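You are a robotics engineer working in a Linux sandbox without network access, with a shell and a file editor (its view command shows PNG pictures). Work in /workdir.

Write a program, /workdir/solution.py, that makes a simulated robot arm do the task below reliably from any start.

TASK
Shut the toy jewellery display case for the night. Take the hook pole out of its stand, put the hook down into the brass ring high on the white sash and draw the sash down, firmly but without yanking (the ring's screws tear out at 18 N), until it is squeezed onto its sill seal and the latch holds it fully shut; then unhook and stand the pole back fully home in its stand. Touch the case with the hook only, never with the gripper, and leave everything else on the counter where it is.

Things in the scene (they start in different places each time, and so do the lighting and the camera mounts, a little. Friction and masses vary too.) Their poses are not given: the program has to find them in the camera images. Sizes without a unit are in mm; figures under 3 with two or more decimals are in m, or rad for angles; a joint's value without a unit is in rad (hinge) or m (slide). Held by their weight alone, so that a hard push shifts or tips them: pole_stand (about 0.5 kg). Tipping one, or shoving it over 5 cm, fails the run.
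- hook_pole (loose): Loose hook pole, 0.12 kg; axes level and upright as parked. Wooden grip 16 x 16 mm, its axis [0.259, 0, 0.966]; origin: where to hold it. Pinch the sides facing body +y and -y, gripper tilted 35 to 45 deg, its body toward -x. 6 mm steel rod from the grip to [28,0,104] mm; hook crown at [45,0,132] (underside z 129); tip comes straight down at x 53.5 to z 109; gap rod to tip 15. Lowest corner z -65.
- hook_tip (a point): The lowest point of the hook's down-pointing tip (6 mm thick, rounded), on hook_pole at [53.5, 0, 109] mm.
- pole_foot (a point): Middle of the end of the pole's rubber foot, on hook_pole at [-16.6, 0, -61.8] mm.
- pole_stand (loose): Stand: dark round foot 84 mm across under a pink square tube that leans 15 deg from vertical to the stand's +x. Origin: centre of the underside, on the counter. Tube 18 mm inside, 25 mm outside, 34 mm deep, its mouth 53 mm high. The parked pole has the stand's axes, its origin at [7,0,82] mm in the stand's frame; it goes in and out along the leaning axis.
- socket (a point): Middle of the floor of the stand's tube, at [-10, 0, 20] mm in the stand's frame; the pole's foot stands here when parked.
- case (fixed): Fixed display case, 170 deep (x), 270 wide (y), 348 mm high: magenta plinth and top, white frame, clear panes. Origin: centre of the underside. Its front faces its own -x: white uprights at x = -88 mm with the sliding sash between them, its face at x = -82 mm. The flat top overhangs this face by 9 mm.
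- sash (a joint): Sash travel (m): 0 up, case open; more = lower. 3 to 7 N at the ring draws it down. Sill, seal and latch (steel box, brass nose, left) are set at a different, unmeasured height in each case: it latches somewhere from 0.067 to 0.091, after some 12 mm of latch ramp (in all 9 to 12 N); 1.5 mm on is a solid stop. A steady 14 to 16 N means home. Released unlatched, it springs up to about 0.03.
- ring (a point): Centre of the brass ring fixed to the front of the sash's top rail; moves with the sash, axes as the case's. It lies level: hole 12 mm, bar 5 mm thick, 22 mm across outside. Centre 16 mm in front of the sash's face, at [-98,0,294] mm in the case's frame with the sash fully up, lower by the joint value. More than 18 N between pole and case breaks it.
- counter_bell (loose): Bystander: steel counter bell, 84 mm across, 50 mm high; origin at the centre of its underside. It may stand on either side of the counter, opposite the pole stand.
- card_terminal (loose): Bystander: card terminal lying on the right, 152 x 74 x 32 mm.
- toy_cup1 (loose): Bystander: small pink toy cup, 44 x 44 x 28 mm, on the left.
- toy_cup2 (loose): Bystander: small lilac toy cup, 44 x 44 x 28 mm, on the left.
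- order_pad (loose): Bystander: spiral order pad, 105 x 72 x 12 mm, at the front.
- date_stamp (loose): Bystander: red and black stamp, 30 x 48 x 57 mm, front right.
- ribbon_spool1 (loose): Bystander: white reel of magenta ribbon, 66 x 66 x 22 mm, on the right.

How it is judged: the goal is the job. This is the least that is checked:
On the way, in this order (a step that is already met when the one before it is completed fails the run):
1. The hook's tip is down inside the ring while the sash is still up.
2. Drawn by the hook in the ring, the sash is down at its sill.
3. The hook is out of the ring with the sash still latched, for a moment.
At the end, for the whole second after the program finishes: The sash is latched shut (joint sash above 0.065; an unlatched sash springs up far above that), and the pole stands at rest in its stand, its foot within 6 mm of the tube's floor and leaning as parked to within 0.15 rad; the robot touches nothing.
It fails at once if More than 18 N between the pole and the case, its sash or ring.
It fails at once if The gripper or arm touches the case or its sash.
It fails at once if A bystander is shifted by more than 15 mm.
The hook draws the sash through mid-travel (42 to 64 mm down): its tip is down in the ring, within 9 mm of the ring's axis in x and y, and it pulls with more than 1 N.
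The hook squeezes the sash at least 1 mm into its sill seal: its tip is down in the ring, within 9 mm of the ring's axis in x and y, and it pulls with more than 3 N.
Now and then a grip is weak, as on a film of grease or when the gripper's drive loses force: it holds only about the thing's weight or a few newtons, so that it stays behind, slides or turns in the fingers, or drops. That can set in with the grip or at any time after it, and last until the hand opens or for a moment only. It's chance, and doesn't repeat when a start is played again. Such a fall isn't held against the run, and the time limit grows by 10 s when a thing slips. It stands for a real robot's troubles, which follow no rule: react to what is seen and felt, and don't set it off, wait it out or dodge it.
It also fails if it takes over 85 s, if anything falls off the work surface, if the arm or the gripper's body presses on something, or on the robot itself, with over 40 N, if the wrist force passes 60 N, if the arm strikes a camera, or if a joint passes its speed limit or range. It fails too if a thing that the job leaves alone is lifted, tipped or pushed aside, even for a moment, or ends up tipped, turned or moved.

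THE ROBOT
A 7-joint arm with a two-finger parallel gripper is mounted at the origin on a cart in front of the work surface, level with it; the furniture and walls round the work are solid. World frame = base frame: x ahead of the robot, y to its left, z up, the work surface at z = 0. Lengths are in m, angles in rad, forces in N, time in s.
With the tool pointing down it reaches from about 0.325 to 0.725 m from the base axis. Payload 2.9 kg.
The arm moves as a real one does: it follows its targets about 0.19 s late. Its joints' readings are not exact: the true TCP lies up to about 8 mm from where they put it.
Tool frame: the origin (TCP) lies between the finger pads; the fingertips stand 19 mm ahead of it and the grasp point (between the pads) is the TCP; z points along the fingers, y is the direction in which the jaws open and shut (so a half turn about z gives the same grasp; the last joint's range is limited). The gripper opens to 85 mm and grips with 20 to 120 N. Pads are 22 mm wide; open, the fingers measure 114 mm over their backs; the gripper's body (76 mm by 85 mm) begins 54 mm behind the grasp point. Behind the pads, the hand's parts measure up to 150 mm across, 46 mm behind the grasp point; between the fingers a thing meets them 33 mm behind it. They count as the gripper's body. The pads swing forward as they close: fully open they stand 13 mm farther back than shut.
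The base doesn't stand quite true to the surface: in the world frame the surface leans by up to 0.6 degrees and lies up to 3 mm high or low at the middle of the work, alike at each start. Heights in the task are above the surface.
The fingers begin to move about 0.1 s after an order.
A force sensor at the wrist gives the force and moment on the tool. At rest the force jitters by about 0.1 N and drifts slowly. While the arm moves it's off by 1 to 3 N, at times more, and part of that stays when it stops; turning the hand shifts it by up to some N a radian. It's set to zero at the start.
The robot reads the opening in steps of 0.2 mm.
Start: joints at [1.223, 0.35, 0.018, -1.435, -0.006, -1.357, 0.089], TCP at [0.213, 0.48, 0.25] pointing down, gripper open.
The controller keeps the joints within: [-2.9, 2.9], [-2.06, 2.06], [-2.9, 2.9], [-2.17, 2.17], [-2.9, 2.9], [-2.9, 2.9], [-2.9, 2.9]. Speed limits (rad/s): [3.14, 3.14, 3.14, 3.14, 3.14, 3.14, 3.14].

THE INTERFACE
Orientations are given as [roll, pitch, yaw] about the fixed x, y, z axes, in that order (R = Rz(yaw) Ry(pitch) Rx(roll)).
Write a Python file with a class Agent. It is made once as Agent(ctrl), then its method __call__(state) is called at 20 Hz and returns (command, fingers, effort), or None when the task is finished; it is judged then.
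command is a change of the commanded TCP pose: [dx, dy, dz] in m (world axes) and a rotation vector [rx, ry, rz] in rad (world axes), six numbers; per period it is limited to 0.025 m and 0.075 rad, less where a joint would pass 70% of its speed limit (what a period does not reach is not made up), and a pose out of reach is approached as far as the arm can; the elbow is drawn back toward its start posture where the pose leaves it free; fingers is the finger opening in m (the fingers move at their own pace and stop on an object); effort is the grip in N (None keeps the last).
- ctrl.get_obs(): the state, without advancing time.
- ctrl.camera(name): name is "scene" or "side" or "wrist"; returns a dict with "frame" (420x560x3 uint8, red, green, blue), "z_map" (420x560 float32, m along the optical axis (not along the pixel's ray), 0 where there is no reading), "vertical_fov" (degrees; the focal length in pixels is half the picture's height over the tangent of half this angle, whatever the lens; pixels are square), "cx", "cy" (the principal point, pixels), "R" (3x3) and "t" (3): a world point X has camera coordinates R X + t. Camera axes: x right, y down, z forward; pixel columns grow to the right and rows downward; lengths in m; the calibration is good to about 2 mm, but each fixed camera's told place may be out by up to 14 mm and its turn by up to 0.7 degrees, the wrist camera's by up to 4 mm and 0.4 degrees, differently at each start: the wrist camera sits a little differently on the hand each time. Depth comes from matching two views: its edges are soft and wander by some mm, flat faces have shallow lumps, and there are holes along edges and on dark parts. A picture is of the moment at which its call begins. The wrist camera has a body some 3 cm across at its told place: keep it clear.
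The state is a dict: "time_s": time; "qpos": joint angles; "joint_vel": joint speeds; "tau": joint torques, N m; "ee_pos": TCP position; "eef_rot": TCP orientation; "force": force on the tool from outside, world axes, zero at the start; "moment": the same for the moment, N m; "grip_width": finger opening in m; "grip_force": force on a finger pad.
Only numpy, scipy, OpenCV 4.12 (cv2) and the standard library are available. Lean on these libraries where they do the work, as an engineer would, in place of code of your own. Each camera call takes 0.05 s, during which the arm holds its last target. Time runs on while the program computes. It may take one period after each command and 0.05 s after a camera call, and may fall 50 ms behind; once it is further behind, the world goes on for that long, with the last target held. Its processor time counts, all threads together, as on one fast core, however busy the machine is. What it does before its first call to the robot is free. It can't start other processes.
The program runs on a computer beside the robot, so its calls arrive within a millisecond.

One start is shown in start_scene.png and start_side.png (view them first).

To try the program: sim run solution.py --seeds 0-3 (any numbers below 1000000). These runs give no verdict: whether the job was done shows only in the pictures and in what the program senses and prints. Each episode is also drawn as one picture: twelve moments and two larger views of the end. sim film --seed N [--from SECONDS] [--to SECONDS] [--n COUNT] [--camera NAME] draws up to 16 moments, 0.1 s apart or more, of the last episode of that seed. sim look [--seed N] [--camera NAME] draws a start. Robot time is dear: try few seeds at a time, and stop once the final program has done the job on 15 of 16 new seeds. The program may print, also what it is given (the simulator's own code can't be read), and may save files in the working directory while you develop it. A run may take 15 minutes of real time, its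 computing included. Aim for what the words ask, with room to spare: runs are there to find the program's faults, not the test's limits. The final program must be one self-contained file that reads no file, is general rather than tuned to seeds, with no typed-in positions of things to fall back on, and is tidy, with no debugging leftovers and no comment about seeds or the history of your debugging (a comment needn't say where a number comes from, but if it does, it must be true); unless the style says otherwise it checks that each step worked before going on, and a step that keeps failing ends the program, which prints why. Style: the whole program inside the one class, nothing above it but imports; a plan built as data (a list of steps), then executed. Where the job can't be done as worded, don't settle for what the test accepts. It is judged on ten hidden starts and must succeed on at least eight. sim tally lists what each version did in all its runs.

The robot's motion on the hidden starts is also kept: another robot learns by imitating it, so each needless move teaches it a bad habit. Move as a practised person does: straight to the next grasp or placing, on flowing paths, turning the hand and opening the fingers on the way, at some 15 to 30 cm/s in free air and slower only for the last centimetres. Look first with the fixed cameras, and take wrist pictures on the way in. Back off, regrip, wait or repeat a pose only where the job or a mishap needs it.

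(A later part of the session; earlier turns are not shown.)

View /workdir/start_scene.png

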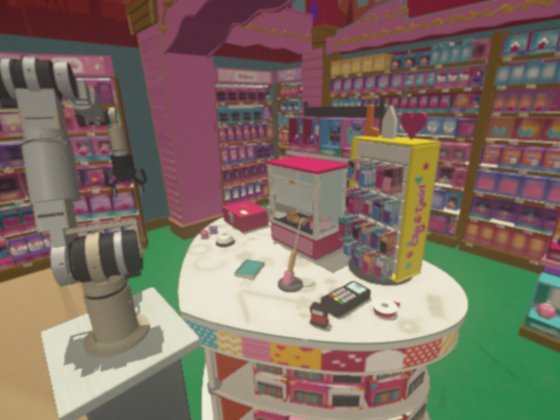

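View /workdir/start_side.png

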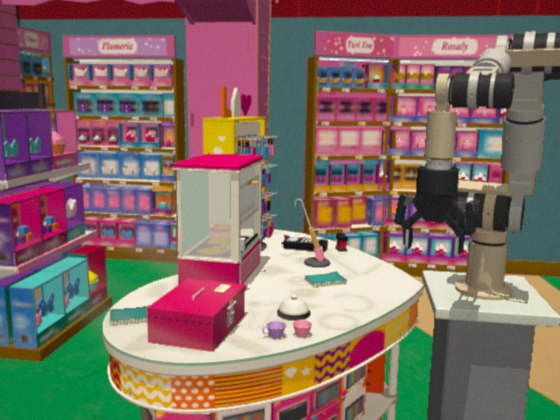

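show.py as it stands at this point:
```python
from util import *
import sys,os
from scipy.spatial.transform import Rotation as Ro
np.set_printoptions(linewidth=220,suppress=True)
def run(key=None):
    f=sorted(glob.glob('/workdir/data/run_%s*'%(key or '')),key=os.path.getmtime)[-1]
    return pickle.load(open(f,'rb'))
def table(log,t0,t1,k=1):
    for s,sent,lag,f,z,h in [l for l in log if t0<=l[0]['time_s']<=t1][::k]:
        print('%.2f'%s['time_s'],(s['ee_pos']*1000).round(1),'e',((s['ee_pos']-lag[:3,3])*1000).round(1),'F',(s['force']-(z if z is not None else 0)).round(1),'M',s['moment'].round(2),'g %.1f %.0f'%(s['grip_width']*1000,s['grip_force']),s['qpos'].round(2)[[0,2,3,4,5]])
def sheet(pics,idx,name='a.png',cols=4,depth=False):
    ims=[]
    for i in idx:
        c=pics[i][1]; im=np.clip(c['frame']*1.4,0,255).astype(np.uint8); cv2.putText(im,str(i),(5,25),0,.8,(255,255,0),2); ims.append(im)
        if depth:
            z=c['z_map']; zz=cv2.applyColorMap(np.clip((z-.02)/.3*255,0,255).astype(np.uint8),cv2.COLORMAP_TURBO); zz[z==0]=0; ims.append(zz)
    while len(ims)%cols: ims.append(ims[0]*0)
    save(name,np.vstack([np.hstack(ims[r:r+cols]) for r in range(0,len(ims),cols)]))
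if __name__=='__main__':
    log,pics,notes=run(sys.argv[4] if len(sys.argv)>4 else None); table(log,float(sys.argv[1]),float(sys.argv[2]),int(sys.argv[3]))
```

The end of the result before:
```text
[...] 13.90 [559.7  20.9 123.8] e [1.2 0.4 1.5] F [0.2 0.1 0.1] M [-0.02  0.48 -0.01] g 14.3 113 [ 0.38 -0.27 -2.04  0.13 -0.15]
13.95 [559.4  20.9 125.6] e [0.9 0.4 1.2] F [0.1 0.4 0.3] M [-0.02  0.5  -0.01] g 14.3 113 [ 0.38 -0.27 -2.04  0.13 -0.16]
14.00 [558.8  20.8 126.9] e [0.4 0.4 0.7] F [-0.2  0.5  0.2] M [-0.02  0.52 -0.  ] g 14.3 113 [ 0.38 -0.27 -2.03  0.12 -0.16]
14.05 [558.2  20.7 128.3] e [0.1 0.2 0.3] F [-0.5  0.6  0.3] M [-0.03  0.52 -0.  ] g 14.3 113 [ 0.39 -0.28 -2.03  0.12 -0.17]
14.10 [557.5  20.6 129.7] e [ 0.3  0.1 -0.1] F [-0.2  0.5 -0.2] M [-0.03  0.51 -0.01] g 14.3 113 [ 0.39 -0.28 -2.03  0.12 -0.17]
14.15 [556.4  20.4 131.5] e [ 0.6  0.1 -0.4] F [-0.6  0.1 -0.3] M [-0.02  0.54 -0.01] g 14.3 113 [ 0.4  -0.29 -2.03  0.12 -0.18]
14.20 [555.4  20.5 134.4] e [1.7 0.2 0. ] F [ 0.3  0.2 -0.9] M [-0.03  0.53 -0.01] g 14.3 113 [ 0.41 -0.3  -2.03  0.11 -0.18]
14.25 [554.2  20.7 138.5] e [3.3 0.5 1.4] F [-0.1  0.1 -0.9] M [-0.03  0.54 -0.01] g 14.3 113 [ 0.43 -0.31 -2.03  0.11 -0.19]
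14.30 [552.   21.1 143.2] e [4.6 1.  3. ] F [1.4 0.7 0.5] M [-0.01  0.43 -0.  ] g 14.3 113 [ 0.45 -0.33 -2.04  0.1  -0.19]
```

```bash
cd /workdir; rm data/run_6286*; cat > ident.py <<'E'
from show import *
def series(key,kp,ki):
    log,pics,notes=run(key); t=np.array([l[0]['time_s'] for l in log]); x=np.array([l[0]['ee_pos'] for l in log])
    sent=np.array([l[1][:3,3] for l in log]); e=np.array([l[2][:3,3] for l in log])-x
    return t,x,sent,e,log
for key in ('30f6','7f12','f31b'):
    t,x,sent,e,log=series(key,1,.08)
    # servo is on up to the pull
    n=np.searchsorted(t,8.5); trim=e+.08*np.cumsum(e,0); u=sent+trim
    tt=np.arange(t[0],t[n],.05); idx=np.searchsorted(t,tt+.02)-1; U=u[idx]; X=np.array([np.interp(tt,t,x[:,i]) for i in range(3)]).T
    a=np.arctan2(X[:,1],X[:,0])
    for name,f in (('tan',lambda P:np.arctan2(P[:,1],P[:,0])*550),('rad',lambda P:np.hypot(P[:,0],P[:,1])*1000),('z',lambda P:P[:,2]*1000)):
        uu,xx=np.diff(f(U)),np.diff(f(X)); N=14
        A=np.array([uu[i-N:i+1][::-1] for i in range(N,len(uu))]); b=xx[N:]
        w=np.linalg.solve(A.T@A+np.eye(N+1)*3,A.T@b); print(key,name,w.round(2),w.sum().round(2),np.std(A@w-b).round(2))
E
python3 ident.py; python3 - <<'E'
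import sys; sys.path.insert(0,'/workdir')
from show import *
log,pics,notes=run('30f6')
for l in log:
    s=l[0]
    if 16.3<s['time_s']<17.5: print('%.2f'%s['time_s'],s['joint_vel'].round(2),s['tau'].round(1))
E
```

```text
30f6 tan [-0.11  0.04  0.14  0.16  0.19  0.21  0.19  0.16  0.07 -0.02 -0.08 -0.07  0.03  0.02  0.06] 0.99 1.23
30f6 rad [-0.01  0.04  0.1   0.12  0.19  0.2   0.15  0.07  0.04 -0.02 -0.02 -0.    0.03  0.06  0.08] 1.03 0.4
30f6 z [-0.01  0.06  0.14  0.13  0.16  0.16  0.14  0.11  0.08  0.03  0.01 -0.01  0.01 -0.01  0.01] 1.0 0.58
7f12 tan [-0.06 -0.01  0.09  0.16  0.21  0.21  0.17  0.14  0.09  0.02 -0.04 -0.04 -0.02 -0.    0.06] 0.99 1.12
7f12 rad [-0.01  0.02  0.1   0.15  0.18  0.14  0.09  0.08  0.07  0.06  0.03  0.01  0.03  0.03  0.03] 1.01 0.35
7f12 z [-0.01  0.03  0.1   0.11  0.14  0.16  0.18  0.15  0.1   0.04  0.01 -0.01  0.    0.01  0.  ] 1.0 0.58
f31b tan [-0.12  0.03  0.13  0.22  0.2   0.22  0.16  0.13  0.05  0.01 -0.03 -0.04 -0.01  0.02  0.03] 0.98 1.34
f31b rad [-0.05  0.03  0.15  0.18  0.18  0.15  0.12  0.05  0.04  0.04  0.02  0.02  0.02  0.02  0.03] 1.01 0.4
f31b z [-0.    0.03  0.13  0.13  0.19  0.18  0.15  0.09  0.05  0.01  0.   -0.01  0.03  0.01  0.03] 1.01 0.65
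16.35 [-0.12  0.06  0.1   0.    0.19  0.06 -0.23] [ -1.7 -11.2   2.7   8.6   1.2   2.1  -0.1]
16.40 [-0.13  0.08  0.14 -0.02  0.19  0.12 -0.23] [ -1.9 -10.8   2.4   5.7   1.2   1.8  -0.1]
16.45 [-0.13  0.09  0.16 -0.08  0.18  0.09 -0.23] [ -1.9 -11.1   2.3   6.1   1.2   1.8  -0.1]
16.50 [-0.12  0.08  0.17 -0.09  0.16  0.08 -0.23] [ -1.9 -12.    2.3   6.6   1.2   2.   -0.1]
16.55 [-0.04  0.06  0.05 -0.08  0.14  0.06 -0.2 ] [ -2.4 -12.2   2.    6.9   1.1   2.1  -0.1]
16.65 [-0.13  0.04  0.   -0.04  0.08  0.05 -0.14] [ -3.4 -12.1   1.4   6.8   1.1   2.2  -0.1]
16.70 [-0.15  0.03  0.02 -0.02  0.1   0.04 -0.14] [ -2.1 -11.9   2.3   6.7   1.2   2.   -0.1]
16.75 [-0.16  0.03  0.03 -0.01  0.1   0.04 -0.13] [ -2.  -11.9   2.3   6.4   1.1   1.9  -0.1]
16.80 [-0.16  0.03  0.04 -0.01  0.09  0.03 -0.11] [ -2.  -11.8   2.3   6.3   1.2   1.9  -0.1]
16.85 [-0.01  0.04 -0.11 -0.02  0.06  0.06 -0.09] [ -1.1 -13.    2.7   5.7   1.2   1.7  -0.1]
16.95 [ 0.02  0.02  0.09 -0.02  0.08  0.   -0.09] [  2.1 -12.3   3.    6.2   1.3   1.8  -0.1]
17.00 [ 0.    0.02  0.12 -0.01  0.09 -0.   -0.1 ] [  2.4 -11.8   2.4   6.2   1.2   2.   -0.1]
17.05 [-0.    0.02  0.14 -0.02  0.11  0.02 -0.13] [  0.1 -12.    2.3   6.3   1.2   1.8  -0.1]
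17.10 [ 0.07  0.03  0.05 -0.    0.25  0.   -0.25] [ -2.4 -11.9   1.5   6.2   1.2   1.9  -0.1]
17.15 [ 0.11  0.02 -0.   -0.03  0.05  0.02 -0.04] [ -2.4 -11.9   1.9   6.3   1.1   2.1  -0.1]
17.20 [-0.07  0.02 -0.02 -0.02  0.04  0.   -0.3 ] [ -7.7 -11.3  -1.    6.3   0.8   2.3  -0.1]
17.25 [-0.14  0.03 -0.03 -0.01  0.01  0.04 -0.04] [ -2.1 -12.   -2.8   6.3   1.2   1.8  -0.1]
17.30 [-0.1   0.02 -0.05  0.01  0.08  0.05  0.81] [ -2.  -11.7  -3.2   5.7   1.    1.8  -0.1]
17.35 [-0.1   0.03 -0.03 -0.02  0.03 -0.   -0.08] [ -2.  -11.5  -2.4   6.1   1.3   1.7  -0.1]
17.40 [-0.13  0.02  0.01 -0.02  0.08 -0.02  0.77] [ -2.  -12.3  -2.2   6.4   1.1   1.9  -0.1]
17.45 [-0.    0.01 -0.05 -0.03  0.04  0.05 -0.09] [ -1.6 -12.6   0.7   6.    1.2   1.7  -0.1]
```

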